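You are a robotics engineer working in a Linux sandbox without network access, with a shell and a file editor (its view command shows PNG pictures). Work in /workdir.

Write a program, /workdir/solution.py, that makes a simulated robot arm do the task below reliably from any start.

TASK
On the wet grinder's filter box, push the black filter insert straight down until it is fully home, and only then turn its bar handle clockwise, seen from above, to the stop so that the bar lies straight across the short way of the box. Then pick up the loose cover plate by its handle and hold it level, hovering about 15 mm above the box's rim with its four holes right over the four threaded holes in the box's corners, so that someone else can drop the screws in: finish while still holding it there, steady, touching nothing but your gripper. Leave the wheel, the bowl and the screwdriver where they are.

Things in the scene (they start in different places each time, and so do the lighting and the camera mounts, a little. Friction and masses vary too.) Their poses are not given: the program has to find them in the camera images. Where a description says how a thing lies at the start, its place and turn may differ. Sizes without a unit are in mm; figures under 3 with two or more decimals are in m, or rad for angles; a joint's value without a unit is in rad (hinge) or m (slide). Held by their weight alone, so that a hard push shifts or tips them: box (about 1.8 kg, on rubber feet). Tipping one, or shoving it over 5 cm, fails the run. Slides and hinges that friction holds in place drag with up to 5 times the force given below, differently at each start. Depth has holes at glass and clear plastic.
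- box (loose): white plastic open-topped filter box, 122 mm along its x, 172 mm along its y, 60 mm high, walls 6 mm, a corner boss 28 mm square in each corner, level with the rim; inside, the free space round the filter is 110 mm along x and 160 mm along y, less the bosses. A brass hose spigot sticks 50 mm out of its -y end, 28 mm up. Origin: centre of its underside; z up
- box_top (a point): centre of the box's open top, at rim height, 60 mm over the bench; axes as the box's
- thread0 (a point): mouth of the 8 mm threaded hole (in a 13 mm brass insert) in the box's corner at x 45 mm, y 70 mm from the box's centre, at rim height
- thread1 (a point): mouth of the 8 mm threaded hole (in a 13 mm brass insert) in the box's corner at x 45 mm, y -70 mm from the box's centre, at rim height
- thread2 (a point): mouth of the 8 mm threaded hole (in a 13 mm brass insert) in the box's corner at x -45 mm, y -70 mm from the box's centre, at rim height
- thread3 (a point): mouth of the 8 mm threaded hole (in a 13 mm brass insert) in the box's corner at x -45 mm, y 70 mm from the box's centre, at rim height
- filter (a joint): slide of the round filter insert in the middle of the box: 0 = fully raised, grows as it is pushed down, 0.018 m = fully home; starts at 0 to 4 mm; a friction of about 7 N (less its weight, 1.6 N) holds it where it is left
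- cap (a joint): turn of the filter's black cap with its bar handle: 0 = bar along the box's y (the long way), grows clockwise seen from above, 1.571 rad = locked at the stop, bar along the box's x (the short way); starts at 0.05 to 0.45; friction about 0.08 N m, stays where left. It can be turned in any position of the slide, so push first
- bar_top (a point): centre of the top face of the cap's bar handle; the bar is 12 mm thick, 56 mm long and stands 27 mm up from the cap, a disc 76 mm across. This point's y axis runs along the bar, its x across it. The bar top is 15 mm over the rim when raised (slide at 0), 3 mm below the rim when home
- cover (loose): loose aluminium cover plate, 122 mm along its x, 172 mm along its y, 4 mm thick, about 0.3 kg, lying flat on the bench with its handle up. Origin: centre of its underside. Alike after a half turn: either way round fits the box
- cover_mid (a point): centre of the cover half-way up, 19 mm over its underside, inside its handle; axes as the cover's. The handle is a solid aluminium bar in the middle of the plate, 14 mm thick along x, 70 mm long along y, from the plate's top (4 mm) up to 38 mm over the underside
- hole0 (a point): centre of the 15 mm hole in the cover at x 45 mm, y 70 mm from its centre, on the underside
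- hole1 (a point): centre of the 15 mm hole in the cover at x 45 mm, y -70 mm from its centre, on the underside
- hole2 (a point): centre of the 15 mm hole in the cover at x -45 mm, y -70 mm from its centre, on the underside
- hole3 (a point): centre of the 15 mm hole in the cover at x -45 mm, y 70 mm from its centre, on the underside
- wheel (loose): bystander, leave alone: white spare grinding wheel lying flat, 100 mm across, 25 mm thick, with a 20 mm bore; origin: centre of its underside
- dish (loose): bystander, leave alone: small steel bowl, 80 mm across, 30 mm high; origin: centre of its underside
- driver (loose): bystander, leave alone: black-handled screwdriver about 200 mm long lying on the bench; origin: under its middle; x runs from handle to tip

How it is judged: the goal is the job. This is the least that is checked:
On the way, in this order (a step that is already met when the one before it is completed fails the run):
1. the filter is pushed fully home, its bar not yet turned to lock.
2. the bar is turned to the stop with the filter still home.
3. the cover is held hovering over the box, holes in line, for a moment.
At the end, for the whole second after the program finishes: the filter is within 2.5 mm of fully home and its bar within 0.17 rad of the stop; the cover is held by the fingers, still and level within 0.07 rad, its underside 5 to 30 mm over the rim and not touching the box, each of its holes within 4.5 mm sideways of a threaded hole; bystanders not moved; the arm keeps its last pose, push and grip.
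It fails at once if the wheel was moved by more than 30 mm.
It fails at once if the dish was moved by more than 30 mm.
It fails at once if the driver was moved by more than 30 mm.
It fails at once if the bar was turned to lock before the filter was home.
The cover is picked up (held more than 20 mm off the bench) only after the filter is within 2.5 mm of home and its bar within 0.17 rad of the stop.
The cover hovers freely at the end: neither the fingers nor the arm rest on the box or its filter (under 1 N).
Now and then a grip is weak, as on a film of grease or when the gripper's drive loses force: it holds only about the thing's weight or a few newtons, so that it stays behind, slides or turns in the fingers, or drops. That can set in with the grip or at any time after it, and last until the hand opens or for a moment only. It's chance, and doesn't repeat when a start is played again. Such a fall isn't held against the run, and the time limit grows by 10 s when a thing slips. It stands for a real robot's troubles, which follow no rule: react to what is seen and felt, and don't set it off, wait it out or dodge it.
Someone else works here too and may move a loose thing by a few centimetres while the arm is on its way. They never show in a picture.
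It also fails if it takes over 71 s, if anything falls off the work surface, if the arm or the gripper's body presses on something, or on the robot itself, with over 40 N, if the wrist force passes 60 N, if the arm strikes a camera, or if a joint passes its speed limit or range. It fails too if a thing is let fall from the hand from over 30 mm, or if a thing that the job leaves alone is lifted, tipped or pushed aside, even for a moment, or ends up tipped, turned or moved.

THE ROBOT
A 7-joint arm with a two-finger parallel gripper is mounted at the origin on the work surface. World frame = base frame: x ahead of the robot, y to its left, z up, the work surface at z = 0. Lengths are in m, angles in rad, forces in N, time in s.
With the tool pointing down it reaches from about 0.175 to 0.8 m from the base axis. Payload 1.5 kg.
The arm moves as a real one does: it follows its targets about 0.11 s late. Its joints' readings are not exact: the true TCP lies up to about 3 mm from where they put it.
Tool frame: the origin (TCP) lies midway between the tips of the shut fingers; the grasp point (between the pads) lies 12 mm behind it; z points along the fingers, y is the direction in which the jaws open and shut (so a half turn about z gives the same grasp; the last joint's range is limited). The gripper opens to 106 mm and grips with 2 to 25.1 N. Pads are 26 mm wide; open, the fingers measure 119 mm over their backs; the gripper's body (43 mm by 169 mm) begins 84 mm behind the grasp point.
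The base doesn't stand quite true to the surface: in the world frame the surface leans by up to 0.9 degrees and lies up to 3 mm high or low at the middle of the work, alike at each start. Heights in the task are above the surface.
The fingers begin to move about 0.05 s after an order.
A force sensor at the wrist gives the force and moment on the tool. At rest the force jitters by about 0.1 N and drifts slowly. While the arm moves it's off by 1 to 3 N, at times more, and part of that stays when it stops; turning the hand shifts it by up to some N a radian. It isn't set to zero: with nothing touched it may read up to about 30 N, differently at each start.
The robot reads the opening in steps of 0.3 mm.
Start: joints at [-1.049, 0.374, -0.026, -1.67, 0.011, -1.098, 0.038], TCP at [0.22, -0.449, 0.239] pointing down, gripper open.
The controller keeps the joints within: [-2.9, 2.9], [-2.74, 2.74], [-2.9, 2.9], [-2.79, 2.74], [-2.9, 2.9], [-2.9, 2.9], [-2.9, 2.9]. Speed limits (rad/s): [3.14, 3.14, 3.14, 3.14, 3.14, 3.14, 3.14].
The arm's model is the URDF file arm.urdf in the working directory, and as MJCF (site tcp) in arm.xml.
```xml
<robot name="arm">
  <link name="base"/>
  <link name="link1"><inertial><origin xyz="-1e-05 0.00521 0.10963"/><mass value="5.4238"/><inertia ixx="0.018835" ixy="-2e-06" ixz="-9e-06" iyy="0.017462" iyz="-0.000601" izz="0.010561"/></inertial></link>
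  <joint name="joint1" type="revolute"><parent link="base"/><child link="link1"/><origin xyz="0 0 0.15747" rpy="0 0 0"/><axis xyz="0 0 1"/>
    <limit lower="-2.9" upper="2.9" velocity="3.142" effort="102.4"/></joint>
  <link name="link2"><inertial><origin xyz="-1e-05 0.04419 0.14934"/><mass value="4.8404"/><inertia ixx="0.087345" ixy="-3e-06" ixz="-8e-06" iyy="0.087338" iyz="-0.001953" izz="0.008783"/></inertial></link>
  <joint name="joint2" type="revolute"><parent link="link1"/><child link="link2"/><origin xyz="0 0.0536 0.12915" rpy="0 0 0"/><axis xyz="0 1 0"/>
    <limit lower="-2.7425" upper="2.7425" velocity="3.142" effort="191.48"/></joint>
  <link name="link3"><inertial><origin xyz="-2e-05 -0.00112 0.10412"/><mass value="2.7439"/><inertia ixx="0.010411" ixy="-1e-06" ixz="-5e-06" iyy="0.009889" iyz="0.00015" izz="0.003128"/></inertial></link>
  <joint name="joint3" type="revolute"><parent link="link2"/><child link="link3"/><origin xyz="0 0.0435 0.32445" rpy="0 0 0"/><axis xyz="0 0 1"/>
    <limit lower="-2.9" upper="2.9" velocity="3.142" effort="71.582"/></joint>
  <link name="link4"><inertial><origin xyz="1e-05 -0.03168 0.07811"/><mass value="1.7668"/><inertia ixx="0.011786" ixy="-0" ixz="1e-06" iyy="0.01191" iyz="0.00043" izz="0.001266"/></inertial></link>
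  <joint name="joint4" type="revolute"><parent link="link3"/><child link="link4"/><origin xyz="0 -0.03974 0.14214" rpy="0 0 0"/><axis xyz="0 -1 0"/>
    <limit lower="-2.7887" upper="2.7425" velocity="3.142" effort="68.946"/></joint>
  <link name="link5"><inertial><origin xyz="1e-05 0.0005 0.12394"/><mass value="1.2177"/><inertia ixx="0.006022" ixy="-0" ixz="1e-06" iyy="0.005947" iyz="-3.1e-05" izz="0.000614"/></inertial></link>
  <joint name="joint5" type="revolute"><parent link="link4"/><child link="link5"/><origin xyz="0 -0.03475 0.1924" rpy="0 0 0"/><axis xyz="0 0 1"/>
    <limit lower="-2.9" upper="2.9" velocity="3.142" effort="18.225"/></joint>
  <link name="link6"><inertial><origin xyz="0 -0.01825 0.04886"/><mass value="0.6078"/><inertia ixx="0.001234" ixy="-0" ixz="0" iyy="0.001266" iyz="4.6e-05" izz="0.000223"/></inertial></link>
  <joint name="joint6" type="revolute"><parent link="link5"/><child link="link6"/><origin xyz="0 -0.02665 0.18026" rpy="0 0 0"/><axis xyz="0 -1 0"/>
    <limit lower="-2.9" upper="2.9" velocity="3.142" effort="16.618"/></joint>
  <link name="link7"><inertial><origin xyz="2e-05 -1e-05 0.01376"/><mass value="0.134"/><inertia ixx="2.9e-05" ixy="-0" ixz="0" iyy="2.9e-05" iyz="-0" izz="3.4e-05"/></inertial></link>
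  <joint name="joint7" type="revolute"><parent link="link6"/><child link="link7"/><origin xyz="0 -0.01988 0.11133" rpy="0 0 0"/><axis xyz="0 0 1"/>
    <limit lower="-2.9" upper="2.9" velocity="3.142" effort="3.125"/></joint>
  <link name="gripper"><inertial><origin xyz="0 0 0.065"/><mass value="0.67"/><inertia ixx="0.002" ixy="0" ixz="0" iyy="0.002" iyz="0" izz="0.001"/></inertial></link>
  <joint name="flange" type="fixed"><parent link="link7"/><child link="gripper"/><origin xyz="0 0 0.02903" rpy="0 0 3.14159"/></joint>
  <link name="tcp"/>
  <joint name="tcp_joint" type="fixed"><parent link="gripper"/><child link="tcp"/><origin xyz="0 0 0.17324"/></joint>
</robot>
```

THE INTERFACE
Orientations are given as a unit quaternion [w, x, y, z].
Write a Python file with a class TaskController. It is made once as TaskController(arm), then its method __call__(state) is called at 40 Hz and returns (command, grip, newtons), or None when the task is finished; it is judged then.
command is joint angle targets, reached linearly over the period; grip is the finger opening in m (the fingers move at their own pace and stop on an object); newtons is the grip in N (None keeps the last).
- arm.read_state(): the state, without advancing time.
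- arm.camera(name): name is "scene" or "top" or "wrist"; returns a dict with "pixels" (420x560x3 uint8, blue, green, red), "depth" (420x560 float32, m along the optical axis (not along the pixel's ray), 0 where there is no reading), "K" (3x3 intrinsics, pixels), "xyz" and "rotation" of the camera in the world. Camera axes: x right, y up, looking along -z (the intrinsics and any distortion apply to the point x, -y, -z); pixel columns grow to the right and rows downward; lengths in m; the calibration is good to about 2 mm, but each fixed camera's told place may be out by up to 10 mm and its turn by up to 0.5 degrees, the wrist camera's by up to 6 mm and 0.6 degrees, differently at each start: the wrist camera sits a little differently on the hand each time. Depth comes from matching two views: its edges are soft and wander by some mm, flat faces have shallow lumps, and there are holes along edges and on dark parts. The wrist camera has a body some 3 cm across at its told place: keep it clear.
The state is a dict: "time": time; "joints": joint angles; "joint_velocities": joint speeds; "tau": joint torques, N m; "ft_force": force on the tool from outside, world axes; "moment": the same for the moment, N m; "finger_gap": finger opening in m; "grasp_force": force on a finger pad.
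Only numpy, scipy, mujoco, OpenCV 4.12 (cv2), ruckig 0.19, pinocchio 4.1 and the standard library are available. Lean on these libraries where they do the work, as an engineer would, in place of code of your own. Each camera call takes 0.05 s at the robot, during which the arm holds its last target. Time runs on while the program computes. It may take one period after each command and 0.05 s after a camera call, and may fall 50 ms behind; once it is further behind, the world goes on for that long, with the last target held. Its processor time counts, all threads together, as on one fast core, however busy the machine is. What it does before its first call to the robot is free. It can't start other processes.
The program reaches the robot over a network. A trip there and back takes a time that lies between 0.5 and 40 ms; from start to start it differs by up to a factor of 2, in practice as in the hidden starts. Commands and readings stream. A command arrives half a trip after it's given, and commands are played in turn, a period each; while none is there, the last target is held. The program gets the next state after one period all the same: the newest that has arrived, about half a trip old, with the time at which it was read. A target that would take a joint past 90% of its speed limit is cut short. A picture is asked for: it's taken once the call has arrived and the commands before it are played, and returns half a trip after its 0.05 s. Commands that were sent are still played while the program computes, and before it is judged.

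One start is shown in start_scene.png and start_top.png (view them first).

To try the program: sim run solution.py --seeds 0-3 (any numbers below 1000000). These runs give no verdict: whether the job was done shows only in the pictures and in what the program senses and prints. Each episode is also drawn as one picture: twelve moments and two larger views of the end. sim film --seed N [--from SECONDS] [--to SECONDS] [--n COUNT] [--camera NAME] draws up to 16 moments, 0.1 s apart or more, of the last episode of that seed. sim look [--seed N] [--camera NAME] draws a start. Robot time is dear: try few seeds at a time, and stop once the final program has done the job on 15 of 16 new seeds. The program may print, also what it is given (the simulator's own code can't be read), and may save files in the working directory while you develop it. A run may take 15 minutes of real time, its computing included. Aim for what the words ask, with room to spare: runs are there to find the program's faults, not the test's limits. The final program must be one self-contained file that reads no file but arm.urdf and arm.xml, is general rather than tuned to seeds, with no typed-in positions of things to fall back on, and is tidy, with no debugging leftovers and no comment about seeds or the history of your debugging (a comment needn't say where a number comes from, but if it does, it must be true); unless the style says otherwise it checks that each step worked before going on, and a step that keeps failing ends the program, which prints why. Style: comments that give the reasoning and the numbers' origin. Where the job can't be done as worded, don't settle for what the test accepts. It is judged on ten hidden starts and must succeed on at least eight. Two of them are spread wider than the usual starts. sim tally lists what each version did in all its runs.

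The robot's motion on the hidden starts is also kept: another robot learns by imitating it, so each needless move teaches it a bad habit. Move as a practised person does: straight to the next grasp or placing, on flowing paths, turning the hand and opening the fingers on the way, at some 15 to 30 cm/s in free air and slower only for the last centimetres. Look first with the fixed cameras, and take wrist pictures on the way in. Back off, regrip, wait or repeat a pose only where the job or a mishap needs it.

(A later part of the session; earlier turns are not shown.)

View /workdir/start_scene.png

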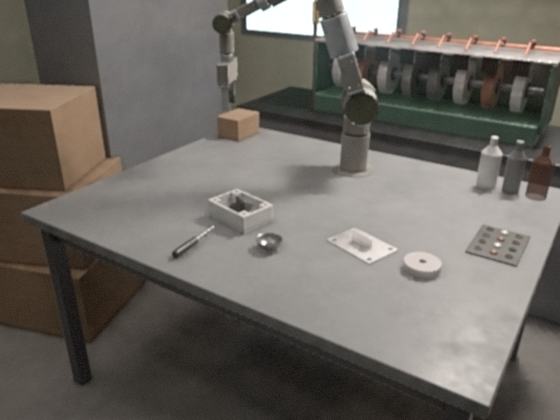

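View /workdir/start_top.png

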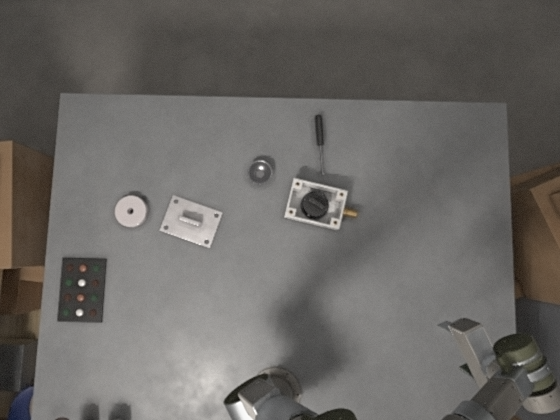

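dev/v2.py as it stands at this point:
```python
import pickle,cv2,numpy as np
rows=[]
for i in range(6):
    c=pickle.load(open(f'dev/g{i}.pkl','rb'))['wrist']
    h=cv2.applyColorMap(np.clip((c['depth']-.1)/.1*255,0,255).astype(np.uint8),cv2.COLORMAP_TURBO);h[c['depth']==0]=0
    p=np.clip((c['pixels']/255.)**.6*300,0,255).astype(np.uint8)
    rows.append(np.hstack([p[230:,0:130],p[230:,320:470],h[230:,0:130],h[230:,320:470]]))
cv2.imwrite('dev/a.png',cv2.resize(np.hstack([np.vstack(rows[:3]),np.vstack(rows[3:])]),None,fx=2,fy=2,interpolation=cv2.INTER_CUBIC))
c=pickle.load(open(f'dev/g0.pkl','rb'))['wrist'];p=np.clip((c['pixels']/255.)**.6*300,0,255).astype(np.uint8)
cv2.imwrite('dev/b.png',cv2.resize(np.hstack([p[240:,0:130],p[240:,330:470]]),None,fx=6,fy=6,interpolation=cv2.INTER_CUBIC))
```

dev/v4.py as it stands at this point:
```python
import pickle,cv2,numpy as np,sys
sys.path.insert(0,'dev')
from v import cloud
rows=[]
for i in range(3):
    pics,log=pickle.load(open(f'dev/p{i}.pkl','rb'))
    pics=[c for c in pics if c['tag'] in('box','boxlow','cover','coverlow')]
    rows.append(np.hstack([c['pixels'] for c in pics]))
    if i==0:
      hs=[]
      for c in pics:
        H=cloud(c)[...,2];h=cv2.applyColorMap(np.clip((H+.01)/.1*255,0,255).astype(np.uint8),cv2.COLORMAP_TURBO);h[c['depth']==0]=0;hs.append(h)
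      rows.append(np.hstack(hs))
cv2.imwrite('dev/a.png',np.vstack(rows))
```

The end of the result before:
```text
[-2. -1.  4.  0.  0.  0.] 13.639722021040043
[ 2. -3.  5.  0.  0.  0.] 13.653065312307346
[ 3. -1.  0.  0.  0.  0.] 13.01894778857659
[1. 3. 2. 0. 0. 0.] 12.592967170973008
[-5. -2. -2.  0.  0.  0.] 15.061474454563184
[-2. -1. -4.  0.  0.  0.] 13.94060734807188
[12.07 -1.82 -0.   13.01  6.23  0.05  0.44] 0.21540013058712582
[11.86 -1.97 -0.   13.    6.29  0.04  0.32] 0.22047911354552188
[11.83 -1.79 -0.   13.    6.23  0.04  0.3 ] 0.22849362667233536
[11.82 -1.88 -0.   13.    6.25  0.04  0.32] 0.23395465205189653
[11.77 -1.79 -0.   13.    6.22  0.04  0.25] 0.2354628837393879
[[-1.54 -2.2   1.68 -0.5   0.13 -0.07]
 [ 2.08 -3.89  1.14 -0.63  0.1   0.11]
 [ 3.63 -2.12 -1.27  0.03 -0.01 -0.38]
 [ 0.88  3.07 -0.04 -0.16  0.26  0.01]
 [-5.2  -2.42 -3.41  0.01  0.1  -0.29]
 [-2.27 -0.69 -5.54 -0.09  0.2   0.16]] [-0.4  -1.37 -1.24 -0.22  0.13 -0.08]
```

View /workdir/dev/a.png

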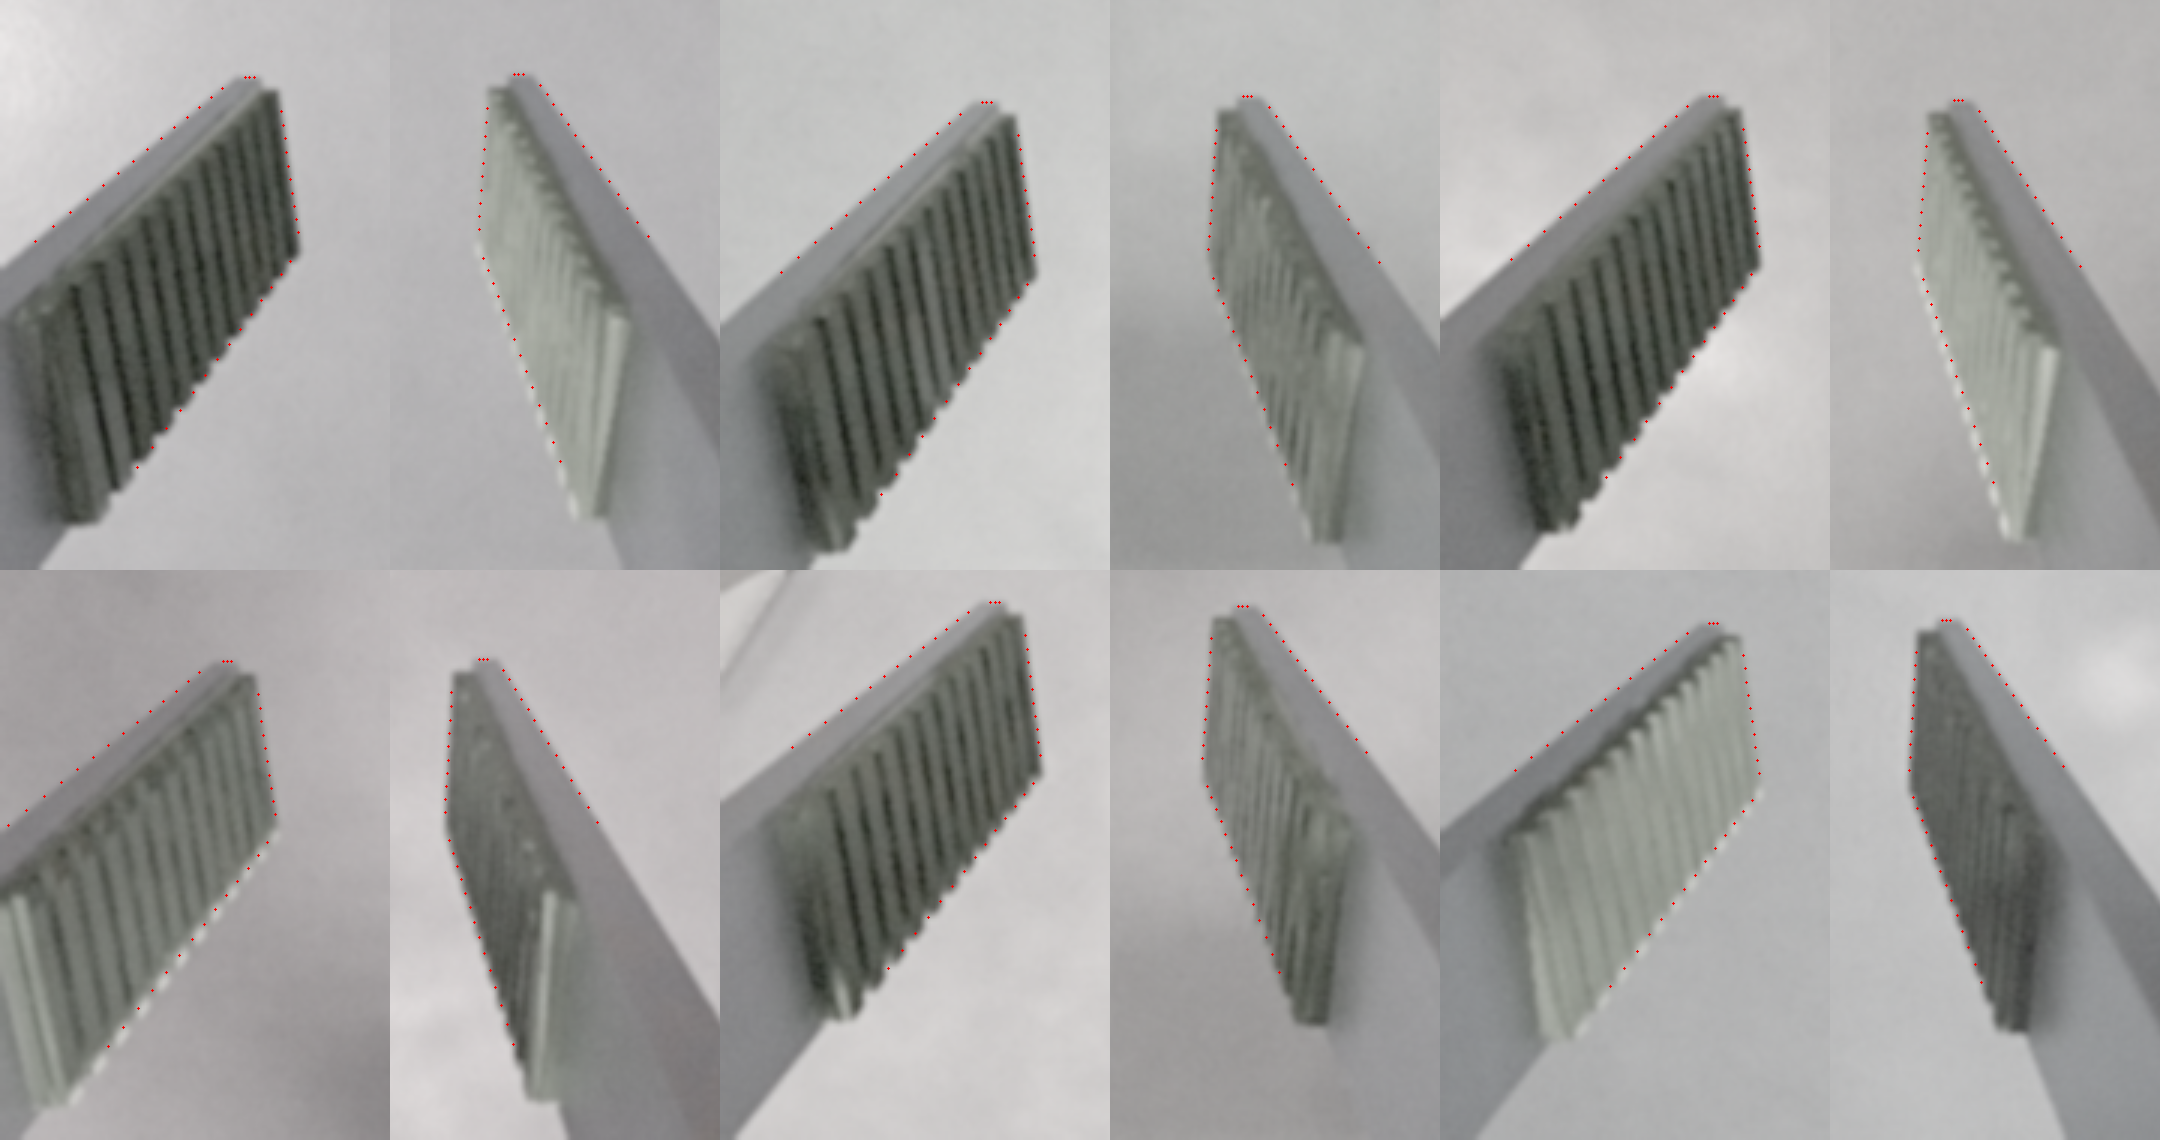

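```bash
cd /workdir; cat > solution.py <<'E'
"""Push the grinder's filter home, lock it, and hold the cover over the box.

The top camera says roughly where the box and the cover are. The wrist camera,
calibrated against the fingers it sees, measures them on the way in. The push
and the turn end by feel. The cover is measured in the hand, and lined up on
the brass inserts that show through its own holes.

Units are m, rad, N and s. A pose is a 4x4 matrix, in the world unless said
otherwise. Sizes of things are those of the task description.
"""
import cv2
import mujoco
import numpy as np
import ruckig
from scipy.spatial.transform import Rotation

PERIOD = 1 / 40

# Box and cover share their outline and their hole pattern.
HALF = np.array([0.061, 0.086])
HOLES = np.array([[0.045, 0.070], [0.045, -0.070], [-0.045, -0.070], [-0.045, 0.070]])
RIM = 0.060
WALL = 0.006
BOSS = 0.028
INSERT_RADIUS = 0.0065
BAR_HEIGHT = 0.027
BAR_THICKNESS = 0.012
BAR_TOP_HOME = RIM - 0.003
BAR_TOP_RAISED = RIM + 0.015
CAP_HOME = BAR_TOP_HOME - BAR_HEIGHT
CAP_START = 0.25                # middle of the 0.05 to 0.45 rad at which the cap starts
LOCK = np.pi / 2
PLATE = 0.004
HOLE_RADIUS = 0.0075
HANDLE_HALF = np.array([0.007, 0.035])
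HANDLE_TOP = 0.038
HOVER = 0.015

GRIP = 25.0                     # all the gripper has: neither bar nor handle can be crushed
BAR_OPENING = 0.030             # 9 mm of room each side, and the tips still land on the cap
HANDLE_OPENING = 0.050
GRASP_HEIGHT = PLATE + 0.006    # fingertips 6 mm over the plate leave 28 mm of handle in the pads
CARRY = 0.030                   # over the rim: more than those 28 mm, so a sliding cover clears it
BUMP = 12.0                     # well above the force sensor's 1 to 3 N of error in motion
TRIES = 4

DOWN = np.diag([1.0, -1.0, -1.0])


class StepFailed(Exception):
    """This try at a step went wrong, and another may work."""


class GaveUp(Exception):
    """The job cannot be finished."""


# ---------------------------------------------------------------- geometry

def pose_of(position=(0, 0, 0), rotation=np.eye(3)):
    pose = np.eye(4)
    pose[:3, :3], pose[:3, 3] = rotation, position
    return pose


def turn(vector):
    return cv2.Rodrigues(np.asarray(vector, float))[0]


def planar(x=0.0, y=0.0, z=0.0, yaw=0.0):
    return pose_of((x, y, z), turn((0, 0, yaw)))


def apply(pose, points):
    return points @ pose[:3, :3].T + pose[:3, 3]


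def inv(pose):
    return pose_of(-pose[:3, 3] @ pose[:3, :3], pose[:3, :3].T)


def unit(vectors):
    return vectors / np.linalg.norm(vectors, axis=-1, keepdims=True)


def yaw_of(pose):
    return np.arctan2(pose[1, 0], pose[0, 0])


def wrap(angle, period=2 * np.pi):
    return (angle + period / 2) % period - period / 2


def lean_to(up):
    """The rotation vector that tips the z axis over to `up`."""
    axis = np.array([-up[1], up[0], 0.0])
    sine = np.linalg.norm(axis)
    return axis * np.arctan2(sine, up[2]) / max(sine, 1e-12)


def hole_misses(a, b):
    """How far each hole of a part at pose a lies from its place at pose b, in b's axes."""
    holes = np.c_[HOLES, np.zeros(4)]
    return apply(inv(b) @ a, holes) - holes


def hand_pose(coords):
    """Hand coordinates are x, y, z, yaw and two leans; the yaw counts whole turns."""
    return pose_of(coords[:3], turn((*coords[4:], 0)) @ turn((0, 0, coords[3])) @ DOWN)


def hand_coords(pose, near_yaw):
    lean = lean_to(-pose[:3, 2])
    yaw = yaw_of(turn(lean).T @ pose[:3, :3])
    return np.r_[pose[:3, 3], near_yaw + wrap(yaw - near_yaw), lean[:2]]


def hand_on(part, height, yaw=0.0):
    """The hand pointing down a part's axis, its jaws along the part's x turned by `yaw`."""
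    return part @ planar(z=height, yaw=yaw + np.pi / 2) @ pose_of(rotation=DOWN)


# ---------------------------------------------------------------- models of what is seen

def line(start, end, count):
    """Edge samples, as rows of point and tangent."""
    start, end = np.array(start, float), np.array(end, float)
    points = start + np.outer((np.arange(count) + 0.5) / count, end - start)
    return np.c_[points, np.tile(unit(end - start), (count, 1))]


def outline(z):
    corners = [(*(HALF * sign), z) for sign in ((1, 1), (-1, 1), (-1, -1), (1, -1))]
    return np.vstack([line(corners[i - 1], corners[i], 20) for i in range(4)])


def rings(radius, z):
    angle = np.arange(20) * np.pi / 10
    cos, sin, zero = np.cos(angle), np.sin(angle), np.zeros(20)
    return np.vstack([np.c_[x + radius * cos, y + radius * sin, zero + z, -sin, cos, zero]
                      for x, y in HOLES])


def grid(*axes):
    return np.stack(np.meshgrid(*axes, indexing="ij"), -1).reshape(-1, len(axes))


def span(reach, step):
    count = round(reach / step)
    return np.arange(-count, count + 1) * step


def finger_edges(gap):
    """The fingers' silhouette in the tool frame; its sizes were fitted to wrist pictures."""
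    edges = []
    for side in (-1, 1):
        def at(x, beyond_pad, z):
            return x / 1000, side * (gap / 2 + beyond_pad / 1000), z / 1000
        edges += [line(at(13, 6.3, -2), at(13, 7.9, -42), 14),          # finger's back
                  line(at(13, 3.5, 0), at(13, 5.2, 0), 4),              # finger's tip
                  line(at(10, 0, -1.8), at(-10, 0, -1.8), 10),          # pad's end
                  line(at(-11.8, 0.3, -3), at(-11.8, 0.3, -45), 14)]    # pad's far side
    return np.vstack(edges)


def outside(half, xy):
    """How far points lie outside a centred rectangle; negative within it."""
    return (np.abs(xy) - half).max(-1)


class Part:
    """A part's looks: a relief to search for, and edges and a flat face to fit."""
    CELL = 0.004
    YAWS = np.arange(36) * np.pi / 36       # both parts look alike after a half turn

    def __init__(self, high, low, heights, edges, face):
        self.heights, self.edges, self.face = heights, edges, face
        cells = span(0.12, self.CELL)
        self.templates = []
        for yaw in self.YAWS:
            xy = grid(cells, cells) @ turn((0, 0, yaw))[:2, :2]
            template = (high(xy) / high(xy).sum() - low(xy) / low(xy).sum()) / 2
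            self.templates.append(template.reshape(len(cells), -1).astype(np.float32))


def make_box():
    def in_boss(xy, margin):
        return outside(BOSS / 2 - margin, np.abs(xy) - (HALF - BOSS / 2)) < 0

    def high(xy):
        return (np.abs(outside(HALF, xy) + WALL / 2) < WALL / 2) | in_boss(xy, 0)

    def low(xy):
        return np.abs(outside(HALF, xy) - 0.014) < 0.008

    xy = grid(span(HALF[0], 0.004), span(HALF[1], 0.004))
    face = xy[in_boss(xy, 0.005)]           # depth is soft within some mm of an edge
    return Part(high, low, (0.033, 0.09), np.vstack([outline(RIM), rings(INSERT_RADIUS, RIM)]),
                np.c_[face, np.full(len(face), RIM)])


def make_cover():
    def high(xy):
        return outside(HANDLE_HALF, xy) < 0

    def low(xy):
        return np.abs(outside(HANDLE_HALF, xy) - 0.018) < 0.012

    xy = grid(span(HALF[0] - 0.01, 0.01), span(HALF[1] - 0.005, 0.01))
    off_holes = np.linalg.norm(np.abs(xy) - HOLES[0], axis=1) > HOLE_RADIUS + 0.005
    face = xy[off_holes & (outside(HANDLE_HALF, xy) > 0.012)]
    return Part(high, low, (0.016, 0.046), np.vstack([outline(PLATE), rings(HOLE_RADIUS, PLATE)]),
                np.c_[face, np.full(len(face), PLATE)])


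BOX, COVER = make_box(), make_cover()


# ---------------------------------------------------------------- vision

def fit_plane(points, tolerance, max_lean):
    """A frame on the best-filled plane that leans less than `max_lean` (RANSAC), or None."""
    if len(points) < 100:
        return None
    rng = np.random.default_rng(0)
    points = points[rng.integers(len(points), size=1200)]
    a, b, c = points[rng.integers(len(points), size=(3, 150))]
    normals = unit(np.cross(b - a, c - a) + 1e-12)
    near = np.abs(points @ normals.T - (a * normals).sum(1)) < tolerance
    near &= np.abs(normals[:, 2]) > np.cos(max_lean)
    inliers = near[:, near.sum(0).argmax()]
    if inliers.sum() < 100:
        return None
    for _ in range(2):
        centre = points[inliers].mean(0)
        up = np.linalg.svd(points[inliers] - centre, full_matrices=False)[2][2]
        inliers = np.abs((points - centre) @ up) < tolerance
    return pose_of(centre, turn(lean_to(up * np.sign(up[2]))))


def told_pose(shot):
    """The camera's told pose, with z along the view and y down the picture."""
    rotation = Rotation.from_quat(np.roll(shot["rotation"], -1)).as_matrix()
    return pose_of(shot["xyz"], rotation @ DOWN)


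class View:
    """One colour and depth picture, taken from `pose`."""
    EDGE = 5.0          # least colour step that counts; the pictures' noise is a few levels

    def __init__(self, shot, pose, stride):
        self.pose, self.K, self.depth = pose, shot["K"], shot["depth"]
        self.image = cv2.GaussianBlur(shot["pixels"].astype(np.float32), (5, 5), 0.8)
        # The nearest depth round each pixel tells what is hidden behind something else.
        self.front = cv2.erode(np.where(self.depth > 0, self.depth, np.float32(9)), np.ones((5, 5)))
        rows, columns = np.nonzero(self.depth[::stride, ::stride])
        self.points = self.lift(np.c_[columns, rows] * stride)

    def lift(self, pixels):
        depth = self.depth[pixels[:, 1], pixels[:, 0]][:, None]
        rays = (pixels - self.K[:2, 2]) / np.diag(self.K)[:2]
        return apply(self.pose, np.c_[rays * depth, depth])

    def project(self, points):
        local = apply(inv(self.pose), points)
        pixels = local[..., :2] / local[..., 2:] * np.diag(self.K)[:2] + self.K[:2, 2]
        return pixels.astype(np.float32), local[..., 2]

    def ignore_hand(self, hand, gap):
        """Drop the fingers and the gripper's body from the points."""
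        x, y, z = apply(inv(hand), self.points).T
        fingers = (z < 0.005) & (np.abs(x) < 0.02) & (np.abs(np.abs(y) - gap / 2 - 0.005) < 0.009)
        self.points = self.points[~fingers & (z > -0.06)]

    def look_through(self, cover):
        """Mark exactly what a cover hides, as depth is too soft to do that within its holes."""
        def filled(edges):
            mask = np.zeros(self.depth.shape, np.uint8)
            pixels = self.project(apply(cover, edges[:, :3]))[0]
            cv2.fillPoly(mask, list(np.int32(pixels * 16).reshape(-1, 20, 2)), 1, shift=4)
            return mask > 0
        radius = HOLE_RADIUS - 0.001        # keeps the holes' own edges out
        clear = filled(rings(radius, PLATE)) & filled(rings(radius, 0))
        self.front[filled(rings(2 * HOLE_RADIUS, PLATE))] = 0.01
        self.front[clear] = 9

    def across(self, edges, pose):
        """Edge points, the directions across them as seen, and a pixel's size at each."""
        points = apply(pose, edges[:, :3])
        normals = unit(np.cross(edges[:, 3:] @ pose[:3, :3].T, self.pose[:3, 3] - points))
        return points, normals, self.project(points)[1] / self.K[0, 0]

    def contrast(self, points, step):
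        """The colour step across points (..., 3), and whether they are in sight."""
        pixels, depth = self.project(points)
        seen = cv2.remap(self.front, pixels, None, cv2.INTER_NEAREST) > depth - 0.008
        ahead, behind = (cv2.remap(self.image, self.project(points + side * step)[0], None,
                                   cv2.INTER_LINEAR, borderMode=cv2.BORDER_REPLICATE)
                         for side in (1, -1))
        change = ahead - behind
        return np.sqrt(np.einsum("...k,...k", change, change) / 3) * seen, seen

    def search(self, part, plane, centre, reach, count=1):
        """Poses on `plane`, within `reach` of `centre`, that best match a part's relief."""
        cell, margin = part.CELL, len(part.templates[0]) // 2
        half = np.round(np.broadcast_to(reach, 2) / cell).astype(int) + margin
        shape = 2 * half + 1
        plane = plane @ planar(*apply(inv(plane), centre)[:2])
        local = apply(inv(plane), self.points)
        cells = np.round(local[:, :2] / cell).astype(int) + half
        keep = ((cells >= 0) & (cells < shape)).all(1) & (local[:, 2] < 0.1)
        index, height = np.ravel_multi_index(cells[keep].T, shape), local[keep, 2]
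        # 1 where something stands as high as the part, -1 where not, 0 where unseen.
        votes = np.clip(np.minimum(height - part.heights[0], part.heights[1] - height) / 0.006, -1, 1)
        relief = (np.bincount(index, votes, shape.prod())
                  / np.bincount(index, minlength=shape.prod()).clip(1))
        relief = relief.reshape(shape).astype(np.float32)
        scores = np.array([cv2.matchTemplate(relief, t, cv2.TM_CCORR) for t in part.templates])
        found = []
        for _ in range(count):
            k, i, j = np.unravel_index(scores.argmax(), scores.shape)
            if scores[k, i, j] > 0.3:       # flat bench scores 0 and a perfect match 1
                x, y = (np.array([i, j]) + margin - half) * cell
                found.append(plane @ planar(x, y, yaw=part.YAWS[k]))
            scores[:, max(i - 10, 0):i + 11, max(j - 10, 0):j + 11] = 0
        return found

    def snap(self, edges, pose, shifts, yaws=(0.0,)):
        """Of the given shifts and turns of `pose`, the one whose edges meet most contrast."""
        best, best_score = pose, -1.0
        for yaw in yaws:
            turned = pose @ planar(yaw=yaw)
            points, normals, pixel = self.across(edges, turned)
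            moved = points + (shifts @ turned[:3, :3].T)[:, None]
            # The root keeps a few glaring edges from outvoting many plain ones.
            scores = np.sqrt(self.contrast(moved, 1.2 * pixel[:, None] * normals)[0]).sum(1)
            if scores.max() > best_score:
                best, best_score = turned @ pose_of(shifts[scores.argmax()]), scores.max()
        return best

    def refine(self, edges, pose, slack, face=None):
        """Fit a pose to the nearest colour edges, and to the depth of a flat face.

        `slack` is how far the pose may be out, along and about its own axes.
        Returns the pose, and for each edge sample whether it is in sight and
        whether an edge was found on it.
        """
        moved = np.zeros(6)
        for reach in (4, 2.5, 2, 2):
            points, normals, pixel = self.across(edges, pose)
            offsets, step = span(reach, 0.25), pixel[:, None] * normals
            strength, seen = self.contrast(points + offsets[:, None, None] * step, 0.75 * step)
            peak, each = strength.argmax(0), np.arange(len(edges))
            # A real peak has visible, weaker neighbours on both sides.
            padded = np.pad(seen, ((1, 1), (0, 0)))
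            found = (strength.max(0) > self.EDGE) & padded[peak, each] & padded[peak + 2, each]
            at, along = edges[found, :3], normals[found] @ pose[:3, :3]
            miss, noise = (offsets[peak] * pixel)[found], 0.6 * pixel[found]
            if face is not None:
                flat = self.on_face(face, pose)
                at = np.r_[at, flat]
                along = np.r_[along, np.tile([0, 0, 1.0], (len(flat), 1))]
                miss = np.r_[miss, flat[:, 2] - face[0, 2]]
                noise = np.r_[noise, np.full(len(flat), 0.0007)]    # scatter seen on the bare bench
            rows, change = np.c_[along, np.cross(at, along)], np.zeros(6)
            for _ in range(4):              # least squares, reweighted against outliers
                weight = 1 / np.hypot(noise, miss - rows @ change)
                change = np.linalg.lstsq(np.r_[rows * weight[:, None], np.diag(1 / slack)],
                                         np.r_[miss * weight, -moved / slack], rcond=None)[0]
            pose, moved = pose @ pose_of(change[:3], turn(change[3:])), moved + change
        return pose, seen[len(offsets) // 2], found & (np.abs(offsets[peak]) <= 1)

    def on_face(self, face, pose):
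        """The depth readings that belong to a flat face, in the part's frame."""
        pixels = np.round(self.project(apply(pose, face))[0]).astype(int)
        pixels = pixels[((pixels >= 0) & (pixels < self.depth.shape[::-1])).all(1)]
        local = apply(inv(pose), self.lift(pixels))
        return local[np.abs(local[:, 2] - face[0, 2]) < 0.005]

    def bench(self, tolerance):
        x, y, z = self.points.T
        return fit_plane(self.points[(np.abs(z) < 0.04) & (x > 0.1) & (np.hypot(x, y) < 0.85)],
                         tolerance, 0.05)


FREE = np.array([0.005, 0.005, 0.005, 0.05, 0.05, 0.05])
ON_PLANE = np.array([0.005, 0.005, 1e-5, 1e-5, 1e-5, 0.05])
# The relief search is good to a cell and a yaw step; the snap covers that much.
SNAP_SHIFTS = grid(span(0.004, 0.001), span(0.004, 0.001), [0.0])
SNAP_YAWS = span(0.075, 0.015)


def calibrate_mount(shot, hand, gap):
    """The wrist camera's true pose on the hand, from where the fingers appear."""
    view = View(shot, told_pose(shot), 8)
    view.front[:] = 9                       # nothing hides the fingers
    edges, reach = finger_edges(gap), span(0.009, 0.0015)
    # The mount is out by up to 6 mm and 0.6 degrees.
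    seen_at = view.snap(edges, hand, grid(reach, reach, reach))
    seen_at, _, found = view.refine(edges, seen_at, np.array([0.004] * 3 + [0.004] * 3))
    return inv(seen_at) @ view.pose if found.mean() > 0.5 else None


def survey(view, part):
    """A part's rough pose on the bench, anywhere within reach, from the top camera."""
    bench = view.bench(0.006)               # twice this camera's depth scatter
    best, best_share = None, 0.3
    # The screwdriver's handle resembles the cover's in relief, but has no plate round it.
    for pose in view.search(part, bench, np.array([0.48, 0.0, 0.0]), (0.32, 0.55), 4):
        pose = view.snap(part.edges, pose, grid(span(0.009, 0.003), span(0.009, 0.003), [0.0]),
                         span(0.16, 0.04))
        pose, _, found = view.refine(part.edges, pose, ON_PLANE)
        if found.mean() > best_share:
            best, best_share = pose, found.mean()
    return best


def measure(view, part, pose, shifts=SNAP_SHIFTS, yaws=SNAP_YAWS):
    """A part's exact pose in a wrist view, from a close guess; None if it does not fit."""
    pose = view.snap(part.edges[::2], pose, shifts, yaws)
    pose, seen, found = view.refine(part.edges, pose, FREE, part.face)
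    fits = found.sum() > max(35, 0.5 * seen.sum()) and len(view.on_face(part.face, pose)) > 25
    return pose if fits else None


def facing(pose, guess):
    """Of a part's two poses a half turn apart, the one nearer the guess."""
    return pose if pose[:3, 0] @ guess[:3, 0] >= 0 else pose @ planar(yaw=np.pi)


def locate(view, part, guess, planes):
    """A part's exact pose, if it lies on one of the planes within 8 cm of the guess."""
    for plane in planes:
        for pose in [] if plane is None else view.search(part, plane, guess[:3, 3], 0.08, 2):
            pose = measure(view, part, facing(pose, guess))
            if pose is not None:
                return pose
    return None


def locate_box(view, guess):
    return locate(view, BOX, guess, [view.bench(0.0015)])


def locate_cover(view, guess):
    def planes():
        bench = view.bench(0.0015)
        yield bench
        # After a fall it may lie on the box or lean on it: then it is the largest raised plane.
        points = view.points[np.linalg.norm(view.points[:, :2] - guess[:2, 3], axis=1) < 0.15]
        if bench is not None:
            points = points[apply(inv(bench), points)[:, 2] > 0.003]
        plate = fit_plane(points, 0.0015, 0.8)
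        yield None if plate is None else plate @ planar(z=-PLATE)
    return locate(view, COVER, guess, planes())


def locate_held_cover(view, guess):
    """The cover between the fingers, where it can only have slid and swung a little."""
    local = apply(inv(guess), view.points)
    near = (outside(HALF, local[:, :2]) < -0.005) & (np.abs(local[:, 2]) < 0.02)
    plate = fit_plane(local[near], 0.0015, 0.3)
    if plate is None:
        return None
    pose = guess @ plate @ planar(*inv(plate)[:2, 3], z=-PLATE)
    return measure(view, COVER, pose, grid(span(0.004, 0.001), span(0.012, 0.001), [0.0]),
                   span(0.03, 0.015))


def locate_covered_box(view, guess, cover):
    """The box under a hovering cover, from the inserts seen through the two nearest holes."""
    view.look_through(cover)
    edges = np.vstack([rings(INSERT_RADIUS, RIM), rings(0.004, RIM)])
    ring = np.tile(np.repeat(np.arange(4), 20), 2)
    nearest = np.argsort(np.linalg.norm(HOLES - apply(inv(guess), view.pose[:3, 3])[:2], axis=1))[:2]
    edges, ring = edges[np.isin(ring, nearest)], ring[np.isin(ring, nearest)]
    pose = view.snap(edges, guess, grid(span(0.007, 0.0007), span(0.007, 0.0007), [0.0]),
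                     span(0.03, 0.015))
    pose, seen, found = view.refine(edges, pose, ON_PLANE)
    fits = all(found[ring == k].sum() >= 6 for k in nearest) and found.sum() > 0.6 * seen.sum()
    return pose if fits else None


def measure_bar(view, box):
    """The cap's turn and the height of the bar's top in the box, or None if not seen."""
    local = apply(inv(box), view.points)
    local = local[(np.hypot(local[:, 0], local[:, 1]) < 0.034) & (local[:, 2] > BAR_TOP_HOME - 0.005)
                  & (local[:, 2] < BAR_TOP_RAISED + 0.005)]
    if len(local) < 60:
        return None
    top = local[local[:, 2] > np.percentile(local[:, 2], 85) - 0.003]
    x, y = np.linalg.svd(top[:, :2] - top[:, :2].mean(0), full_matrices=False)[2][0]
    # Clockwise from the box's y; the half turn is cut midway round the unused side.
    return wrap(np.arctan2(x, y) - LOCK / 2, np.pi) + LOCK / 2, np.median(top[:, 2])


# ---------------------------------------------------------------- motion

class Kinematics:
    """The arm with joint 3 left where it starts, which keeps the elbow up."""
    USED = [0, 1, 3, 4, 5, 6]

    def __init__(self):
        self.model = mujoco.MjModel.from_xml_path("arm.xml")
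        self.data = mujoco.MjData(self.model)
        self.site = self.model.site("tcp").id

    def forward(self, joints):
        self.data.qpos[:] = joints
        mujoco.mj_kinematics(self.model, self.data)
        return pose_of(self.data.site_xpos[self.site], self.data.site_xmat[self.site].reshape(3, 3))

    def inverse(self, pose, joints):
        joints, jacobian = joints.copy(), np.zeros((6, 7))
        for _ in range(3):
            now = self.forward(joints)
            mujoco.mj_comPos(self.model, self.data)
            mujoco.mj_jacSite(self.model, self.data, jacobian[:3], jacobian[3:], self.site)
            error = np.r_[pose[:3, 3] - now[:3, 3],
                          Rotation.from_matrix(pose[:3, :3] @ now[:3, :3].T).as_rotvec()]
            used = jacobian[:, self.USED]
            joints[self.USED] += used.T @ np.linalg.solve(used @ used.T + 1e-4 * np.eye(6), error)
        return np.clip(joints, self.model.jnt_range[:, 0] + 0.02, self.model.jnt_range[:, 1] - 0.02)


class Stroke:
    """A straight, jerk-limited displacement of the hand coordinates, from rest to rest."""
    LEVER = 0.2         # a radian counts as this many metres, so 0.3 m/s is 1.5 rad/s

    def __init__(self, change, speed):
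        self.change, self.time = change, 0.0
        self.length = max(np.linalg.norm(change[:3]), self.LEVER * np.linalg.norm(change[3:]), 1e-6)
        request = ruckig.InputParameter(1)
        request.target_position = [self.length]
        request.max_velocity, request.max_acceleration, request.max_jerk = [speed], [0.8], [5.0]
        self.profile = ruckig.Trajectory(1)
        ruckig.Ruckig(1).calculate(request, self.profile)

    @property
    def time_left(self):
        return self.profile.duration - self.time

    def remainder(self):
        done = self.profile.at_time(min(self.time, self.profile.duration))[0][0]
        return self.change * (1 - done / self.length)


class Path:
    """Strokes that overlap in time and add up, which rounds corners and blends in corrections."""

    def __init__(self, coords):
        self.goal, self.strokes, self.pace = coords, [], 1.0

    def to(self, goal, speed):
        self.strokes.append(Stroke(goal - self.goal, speed))
        self.goal = goal.copy()
        return self.strokes[-1]

    def by(self, shift, speed):
        return self.to(self.goal + np.r_[shift, 0, 0, 0], speed)

    def now(self):
        return self.goal - sum(stroke.remainder() for stroke in self.strokes)

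    def advance(self):
        for stroke in self.strokes:
            stroke.time += self.pace * PERIOD
        self.strokes = [stroke for stroke in self.strokes if stroke.time_left > 0]
        return self.now()

    def cut(self):
        self.goal, self.strokes, self.pace = self.now(), [], 1.0


def wrist_angle(position, yaw):
    """Joint 7, near enough, with the hand pointing down at this place and yaw."""
    return np.arctan2(position[1], position[0]) - yaw


def reachable_yaws(pose):
    """The yaws that give this grasp with joint 7 at least 0.3 rad inside its range."""
    yaws = yaw_of(pose) + np.pi * np.arange(-2, 3)
    return yaws[np.abs(wrist_angle(pose[:3, 3], yaws)) < 2.6]


# ---------------------------------------------------------------- the job

class TaskController:
    """Each step is a generator that yields once per control period."""

    def __init__(self, arm):
        self.arm, self.kinematics = arm, Kinematics()
        self.state = self.joints = self.path = self.opening = None
        self.told_mount = self.mount = None         # wrist camera on the hand: as told, as found
        self.box = self.cover = None
        self.held = None                            # the cover's pose in the hand
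        self.job = self.run()

    def __call__(self, state):
        self.state = state
        try:
            next(self.job)
        except StopIteration:
            return None
        except GaveUp as reason:
            self.say(f"giving up: {reason}")
            return None
        self.joints = self.kinematics.inverse(hand_pose(self.path.advance()), self.joints)
        return self.joints, self.opening, GRIP

    def run(self):
        self.joints, self.opening = np.array(self.state["joints"]), self.state["finger_gap"]
        self.path = Path(hand_coords(self.hand(), 0.0))
        self.take_stock()
        yield from self.persist("locking the filter", self.lock_filter)
        yield from self.persist("holding the cover over the box", self.present_cover)

    def persist(self, name, step):
        for _ in range(TRIES):
            try:
                return (yield from step())
            except StepFailed as reason:
                self.say(f"{name}: {reason}")
                yield from self.brake()
        raise GaveUp(f"{name} failed {TRIES} times")

    def say(self, text):
        print(f"{self.state['time']:5.1f} s  {text}")

    # ---- senses

    def hand(self):
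        return self.kinematics.forward(self.state["joints"])

    def force(self):
        return np.array(self.state["ft_force"])

    def height_in(self, part):
        return apply(inv(part), self.hand()[:3, 3])[2]

    def top_view(self):
        shot = self.arm.camera("top")
        return View(shot, told_pose(shot), 1)

    def wrist_view(self):
        """A wrist picture, and the hand's pose at the moment it was taken."""
        shot = self.arm.camera("wrist")
        hand = told_pose(shot) @ inv(self.told_mount)
        view = View(shot, hand @ self.mount, 3)
        view.ignore_hand(hand, self.state["finger_gap"])
        return view, hand

    def take_stock(self):
        """Before moving, calibrate the wrist camera and find the box and the cover."""
        for _ in range(TRIES):
            if self.mount is None:
                shot = self.arm.camera("wrist")
                self.told_mount = inv(self.hand()) @ told_pose(shot)
                self.mount = calibrate_mount(shot, self.hand(), self.state["finger_gap"])
            view = self.top_view()
            self.box, self.cover = survey(view, BOX), survey(view, COVER)
            missing = [name for name, pose in (("fingers", self.mount), ("box", self.box),
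                                               ("cover", self.cover)) if pose is None]
            if not missing:
                return
        raise GaveUp(f"the cameras do not show the {' or the '.join(missing)}")

    # ---- moves

    def wait(self, seconds):
        for _ in range(round(seconds / PERIOD)):
            yield

    def until(self, stroke, time_left=0.0, check=lambda: None):
        while stroke.time_left > time_left:
            check()
            yield

    def brake(self):
        """Come to rest along the path in 0.2 s."""
        for pace in np.linspace(1, 0, 9)[1:] if self.path.strokes else []:
            self.path.pace = pace
            yield
        self.path.cut()

    def bump_guard(self):
        """A check that backs off and fails the step if the hand runs into something."""
        rest = self.force()

        def check():
            if np.linalg.norm(self.force() - rest) > BUMP:
                self.path = Path(hand_coords(self.hand(), self.path.goal[3]))
                raise StepFailed("the hand ran into something")
        return check

    def coords(self, pose):
        return hand_coords(pose, self.path.goal[3])

    def regrasp_coords(self, pose):
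        """Hand coordinates for a grasp, whichever way round is nearer the present goal."""
        coords = self.coords(pose)
        coords[3] = self.path.goal[3] + wrap(coords[3] - self.path.goal[3], np.pi)
        return coords

    def rise(self):
        """Lift the fingers out of whatever they are in, and return once they are clear."""
        clear = self.box[2, 3] + BAR_TOP_RAISED
        if self.path.goal[2] < clear + 0.04:
            self.path.by((0, 0, clear + 0.05 - self.path.goal[2]), 0.25)
        while self.path.now()[2] < clear:
            yield

    def approach(self, rough, yaw, look):
        """Fly to the point `rough` over a grasp, steering by two wrist pictures on the way in.

        `look` takes a picture and returns the point as measured, or None. The
        second picture comes late, in case someone has just moved the thing.
        """
        over = hand_coords(rough, yaw)
        over[3] = yaw
        over[2] = max(over[2] + 0.04, self.box[2, 3] + BAR_TOP_RAISED + 0.05)
        flight = self.path.to(over, 0.3)
        yield from self.until(flight, 0.35)
        descent = self.path.by((0, 0, rough[2, 3] - over[2]), 0.12)
        yield from self.until(flight, 0.15)
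        measured = look()
        if measured is not None:
            yield from self.until(self.path.to(self.regrasp_coords(measured), 0.15), 0.1)
        yield from self.until(descent, 0.1)
        measured = look()
        if measured is None:
            raise StepFailed("the wrist camera does not find it")
        yield from self.until(self.path.to(self.regrasp_coords(measured), 0.15), 0.3)

    def close_on(self, thickness):
        """Close the fingers; True once they squeeze something of this thickness."""
        self.opening = 0.0
        for _ in range(round(0.8 / PERIOD)):
            yield
            if self.gripping(thickness) and self.state["grasp_force"] > 0.7 * GRIP:
                return True
        return False

    def gripping(self, thickness):
        return abs(self.state["finger_gap"] - thickness) < 0.002

    def let_go(self, opening):
        self.opening = opening
        yield from self.wait(0.15)          # the fingers start 0.05 s late

    # ---- the filter

    def lock_filter(self):
        bar = {"turn": CAP_START, "top": BAR_TOP_RAISED}

        def over_bar():
            return hand_on(self.box, BAR_TOP_RAISED + 0.02, -bar["turn"])

        def look():
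            view = self.wrist_view()[0]
            box = locate_box(view, self.box)
            if box is None:
                return None
            self.box = box
            bar["turn"], bar["top"] = measure_bar(view, box) or (bar["turn"], bar["top"])
            return over_bar()

        self.opening = BAR_OPENING
        yield from self.rise()
        # Joint 7 needs room for the quarter turn that follows.
        yaws = [yaw for yaw in reachable_yaws(over_bar())
                if wrist_angle(self.box[:3, 3], yaw - LOCK) < 2.6]
        yaw = min(yaws, key=lambda yaw: abs(yaw - self.path.goal[3]))
        yield from self.approach(over_bar(), yaw, look)
        yield from self.push_home(bar["top"] - BAR_HEIGHT)
        yield from self.turn_to_stop(LOCK - bar["turn"])
        yield from self.let_go(BAR_OPENING)
        yield from self.rise()
        if look() is None:
            raise StepFailed("the box is not seen afterwards")
        if bar["turn"] < LOCK - 0.1 or bar["top"] > BAR_TOP_HOME + 0.002:
            raise StepFailed(f"bar seen at {bar['turn']:.2f} rad, {bar['top'] * 1000:.0f} mm up")
        self.say(f"filter locked: bar at {bar['turn']:.2f} rad, "
                 f"{(RIM - bar['top']) * 1000:.1f} mm below the rim")

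    def push_home(self, cap):
        """Straddle the bar and press the cap down with the fingertips, which cannot slip."""
        up = self.box[:3, 2]

        def down_to(height, speed):
            return self.path.by(up * (height - apply(inv(self.box), self.path.goal[:3])[2]), speed)

        yield from self.until(down_to(cap + 0.003, 0.09), 0.2, self.bump_guard())
        rest, drag = self.force(), []
        down_to(CAP_HOME + 0.001, 0.03)
        while True:
            yield
            push, left = (self.force() - rest) @ up, self.height_in(self.box) - CAP_HOME
            if 0.003 < left < 0.010:
                drag.append(push)
            # The slide drags with up to 35 N, so home is a rise above whatever the drag was.
            if push > 46 or (left < 0.003 and push > np.median(drag or [0]) + 8):
                break
            if left < -0.006:
                raise StepFailed("the fingers met no stop")
            if not self.path.strokes:
                self.path.goal[:3] -= up * 0.008 * PERIOD
        self.path.cut()
        print("DBG push", push, np.median(drag or [0]), left)
        # Take the load off, so that the fingertips can slide in to the bar.
        yield from self.until(down_to(self.height_in(self.box) + 0.001, 0.03), 0.1)
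        if left > 0.003:
            raise StepFailed(f"the filter sticks {left * 1000:.0f} mm short of home")

    def turn_to_stop(self, angle):
        if not (yield from self.close_on(BAR_THICKNESS)):
            raise StepFailed("no firm grip on the bar")
        up, rest, drag = self.box[:3, 2], np.array(self.state["moment"]), []
        stop = self.path.goal[3] - angle
        self.path.to(self.path.goal - [0, 0, 0, angle - 0.02, 0, 0], 0.25)
        while self.path.goal[3] > stop - 0.07:
            yield
            torque = (np.array(self.state["moment"]) - rest) @ up
            left = hand_coords(self.hand(), stop)[3] - stop
            if 0.06 < left < 0.5:
                drag.append(torque)
            if left < 0.06 and torque > np.median(drag or [0]) + 0.15:
                break
            if not self.path.strokes:
                self.path.goal[3] -= 0.15 * PERIOD
        print("DBG turn", torque, np.median(drag or [0]), left, self.state["finger_gap"])
        self.path.cut()

    # ---- the cover

    def present_cover(self):
        yield from self.pick_cover()
        yield from self.carry_cover()
        yield from self.line_up()

    def pick_cover(self):
        def over_handle():
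            return hand_on(self.cover, HANDLE_TOP + 0.025)

        def look():
            cover = locate_cover(self.wrist_view()[0], self.cover)
            if cover is None:
                return None
            self.cover = cover
            return over_handle()

        def turning(yaw):
            return abs(yaw - self.path.goal[3]) + np.abs(reachable_yaws(hand_on(self.box, 0)) - yaw).min()

        self.opening = HANDLE_OPENING
        yield from self.rise()
        yield from self.approach(over_handle(), min(reachable_yaws(over_handle()), key=turning), look)
        grasp = self.regrasp_coords(hand_on(self.cover, GRASP_HEIGHT))
        yield from self.until(self.path.to(grasp, 0.1), 0.0, self.bump_guard())
        if not (yield from self.close_on(2 * HANDLE_HALF[0])):
            raise StepFailed("no firm grip on the handle")
        self.held = inv(self.hand()) @ self.cover

    def check_grip(self):
        if self.state["finger_gap"] < HANDLE_HALF[0]:
            raise StepFailed("the cover has left the fingers")

    def cover_at(self, height):
        """Hand coordinates that hold the cover square over the box, `height` over its rim."""
        return self.coords(self.box @ planar(z=RIM + height) @ inv(self.held))

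    def look_at_held(self):
        view, hand = self.wrist_view()
        cover = locate_held_cover(view, hand @ self.held)
        if cover is None:
            raise StepFailed("the cover is not seen in the hand")
        held = inv(hand) @ cover
        moved = np.linalg.norm(hole_misses(held, self.held), axis=1).max()
        print("DBG held", moved, held[:3, 3], hole_misses(held, self.held).mean(0))
        self.held, self.cover = held, cover
        return view, moved

    def carry_cover(self):
        lift = self.path.by((0, 0, self.box[2, 3] + RIM + CARRY - self.cover[2, 3]), 0.2)
        yield from self.until(lift, 0.2, self.check_grip)
        self.look_at_held()
        yaw = min(reachable_yaws(hand_on(self.box, 0)), key=lambda yaw: abs(yaw - self.path.goal[3]))
        if np.cos(self.cover_at(CARRY)[3] - yaw) < 0:
            self.box = self.box @ planar(yaw=np.pi)
        goal = self.cover_at(CARRY)
        goal[3] = yaw + wrap(goal[3] - yaw)
        yield from self.until(self.path.to(goal, 0.25), 0.35, self.check_grip)
        yield from self.until(self.path.to(self.cover_at(HOVER), 0.05), 0.0, self.check_grip)

    def line_up(self):
        for _ in range(TRIES):
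            yield from self.wait(0.25)
            view, moved = self.look_at_held()
            box = locate_covered_box(view, self.box, self.cover)
            if box is None:
                raise GaveUp("no threads")
            print("DBG box", hole_misses(box, self.box)[:, :2].round(4).tolist())
            self.box = box
            misses = hole_misses(self.cover, box @ planar(z=RIM + HOVER))
            print("DBG miss", misses.round(4).tolist())
            if np.abs(misses).max() < 0.001 and moved < 0.0006:
                return
            yield from self.until(self.path.to(self.cover_at(HOVER), 0.05), 0.0, self.check_grip)
E
cat > dev/off.py <<'E'
import pickle,cv2,numpy as np,sys,time,glob
sys.path.insert(0,'.')
np.set_printoptions(precision=2,suppress=True,linewidth=200)
cv2.setNumThreads(1)
from solution import *
kin=Kinematics()
def draw(view,im,edges,pose,col=(0,0,255),s=1):
    for u in view.project(apply(pose,edges[:,:3]))[0]:
        cv2.circle(im,tuple((((u+.5)*s-.5)*4).round().astype(int)),3,col,-1,shift=2)
def show(p): return None if p is None else np.r_[p[:3,3]*1e3,np.degrees([wrap(yaw_of(p),np.pi),*p[:2,2]])]
if __name__=='__main__':
  for i in range(6):
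    d=pickle.load(open(f'dev/g{i}.pkl','rb'));h=kin.forward(d['st']['joints']);t=time.process_time()
    m=calibrate_mount(d['wrist'],h,.10586);t1=time.process_time();tm=inv(h)@told_pose(d['wrist'])
    v=View(d['top'],told_pose(d['top']),1);b=survey(v,BOX);c=survey(v,COVER);t2=time.process_time()
    print((m-tm)[:3,3]*1e3,show(b),show(c),t1-t,t2-t1)
  for i in range(3):
    pics,log=pickle.load(open(f'dev/p{i}.pkl','rb'));h=kin.forward(pics[1]['st']['joints']);tm=inv(h)@told_pose(pics[1]);m=calibrate_mount(pics[1],h,.10586)
    v=View(pics[0],told_pose(pics[0]),1);b=survey(v,BOX);c=survey(v,COVER);print('top',show(b),show(c))
    for p in pics[2:]:
        if p['name']!='wrist':continue
        t=time.process_time();hand=told_pose(p)@inv(tm);v=View(p,hand@m,3);v.ignore_hand(hand,.04);t1=time.process_time()
        B=locate_box(v,b);t2=time.process_time();C=locate_cover(v,c);t3=time.process_time()
        print(p['tag'],show(B),None if B is None else measure_bar(v,B),show(C),np.array([t1-t,t2-t1,t3-t2])*1e3)
E
OMP_NUM_THREADS=1 OPENBLAS_NUM_THREADS=1 python3 dev/off.py
```

```text
[-1.67 -1.66  1.83] [ 537.15 -142.53    7.67    4.32    0.52   -0.43] [499.59 153.35  10.22  79.45   0.52  -0.43] 0.037602358 0.17313163600000003
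[ 1.81 -3.16  1.23] [579.75 206.29   5.86 -25.34   0.56  -0.87] [521.1  -34.66   2.79  16.53   0.56  -0.87] 0.02860125400000002 0.16969978099999994
[ 3.36 -1.91 -1.37] [537.6  150.01   4.45 -21.09   0.28  -0.8 ] [ 625.94 -123.17    0.19  -70.77    0.28   -0.8 ] 0.028856404000000002 0.16648838700000002
[0.97 3.3  0.15] [518.79 -76.02  -5.47  23.09   0.57  -1.16] [562.35 240.94   0.54 -86.01   0.57  -1.16] 0.024815238000000073 0.16837644899999993
[-5.42 -2.28 -3.36] [ 473.36 -205.49    3.06  -11.59    0.48   -0.73] [477.7  301.18   9.49 -58.45   0.48  -0.73] 0.02558531899999994 0.15701445199999986
[-2.22 -0.69 -5.48] [513.72 121.44  -7.14 -22.3    0.64  -0.79] [ 515.13 -191.89  -11.47  -32.36    0.64   -0.79] 0.024498188000000143 0.17057663199999995
top [ 537.15 -142.53    7.67    4.32    0.52   -0.43] [499.59 153.35  10.22  79.45   0.52  -0.43]
moving None None None [ 3.35 36.8  23.14]
moving [ 539.03 -137.22    1.35    3.98    0.3    -0.6 ] (np.float64(0.21389973293493225), np.float64(0.07485429466723317)) None [ 2.64 35.31 22.93]
box [ 539.01 -136.64    1.54    4.      0.16   -0.81] (np.float64(0.21572130187599292), np.float64(0.07446703518463564)) None [ 3.22 35.08 22.13]
boxlow [ 538.86 -136.59    1.01    4.03    0.25   -0.68] (np.float64(0.21114334251639866), np.float64(0.0746776817999613)) None [ 2.71 34.58 22.05]
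moving [ 538.97 -135.23    2.72    4.25    0.14   -0.48] (np.float64(0.46675429228046195), np.float64(0.07358940743260453)) [488.29 180.88   5.3   79.16   0.3   -0.18] [ 2.75 35.43 35.13]
moving None None [488.02 181.16   5.33  79.16  -0.08  -0.11] [ 2.52 22.58 36.69]
cover None None [487.77 181.46   5.53  79.2    0.28  -0.37] [ 2.65 22.32 36.29]
coverlow None None [487.6  181.86   5.03  79.17   0.28  -0.3 ] [ 2.62 23.01 35.89]
top [513.72 121.44  -7.14 -22.3    0.64  -0.79] [ 515.13 -191.89  -11.47  -32.36    0.64   -0.79]
moving None None [ 525.03 -193.12    1.21  -31.84    0.5    -1.04] [ 2.57 22.13 34.8 ]
moving [521.29 119.9    4.71 -21.72   0.45  -0.77] (np.float64(0.4249097239935158), np.float64(0.07262016267578589)) [ 525.07 -191.76    0.86  -31.81    0.31   -0.84] [ 2.6  33.94 34.91]
box [521.32 120.07   4.65 -21.65   0.21  -0.63] (np.float64(0.4311699631333996), np.float64(0.07289466457611192)) None [ 2.64 35.89 45.15]
boxlow [521.1  120.23   4.32 -21.64   0.3   -0.68] (np.float64(0.4067374660658132), np.float64(0.07277689479440552)) None [ 2.72 35.78 44.78]
moving None None [ 525.08 -193.1     0.77  -31.82    0.73   -1.02] [ 2.71 22.39 36.85]
moving None None [ 525.1  -193.63    0.47  -31.82    0.29   -0.74] [ 2.84 22.62 36.5 ]
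cover None None [ 525.08 -193.89    0.36  -31.83    0.44   -0.74] [ 2.69 22.3  36.17]
coverlow None None [ 525.18 -193.73   -0.03  -31.78    0.45   -0.76] [ 2.56 21.5  35.06]
top [537.6  150.01   4.45 -21.09   0.28  -0.8 ] [ 625.94 -123.17    0.19  -70.77    0.28   -0.8 ]
moving None None None [ 2.58 22.05 22.74]
moving None None [ 619.01 -125.7    -0.07  -70.81    0.45   -0.5 ] [ 2.7  22.52 35.91]
box None None [ 618.89 -126.4    -0.13  -70.91    0.02   -0.45] [ 2.82 22.19 35.93]
boxlow None None None [ 2.63 22.05 70.08]
moving None None [ 635.73 -135.57   -0.68  -71.11   -0.05   -0.36] [ 2.53 21.54 36.16]
moving None None [ 635.66 -135.35   -0.89  -71.08    0.3    -0.43] [ 2.69 23.06 36.93]
cover None None [ 635.22 -135.31   -1.08  -70.97    0.43   -0.35] [ 2.7  22.56 35.72]
coverlow None None [ 635.1  -134.85   -1.07  -70.98    0.3    -0.42] [ 2.59 22.36 36.39]
```

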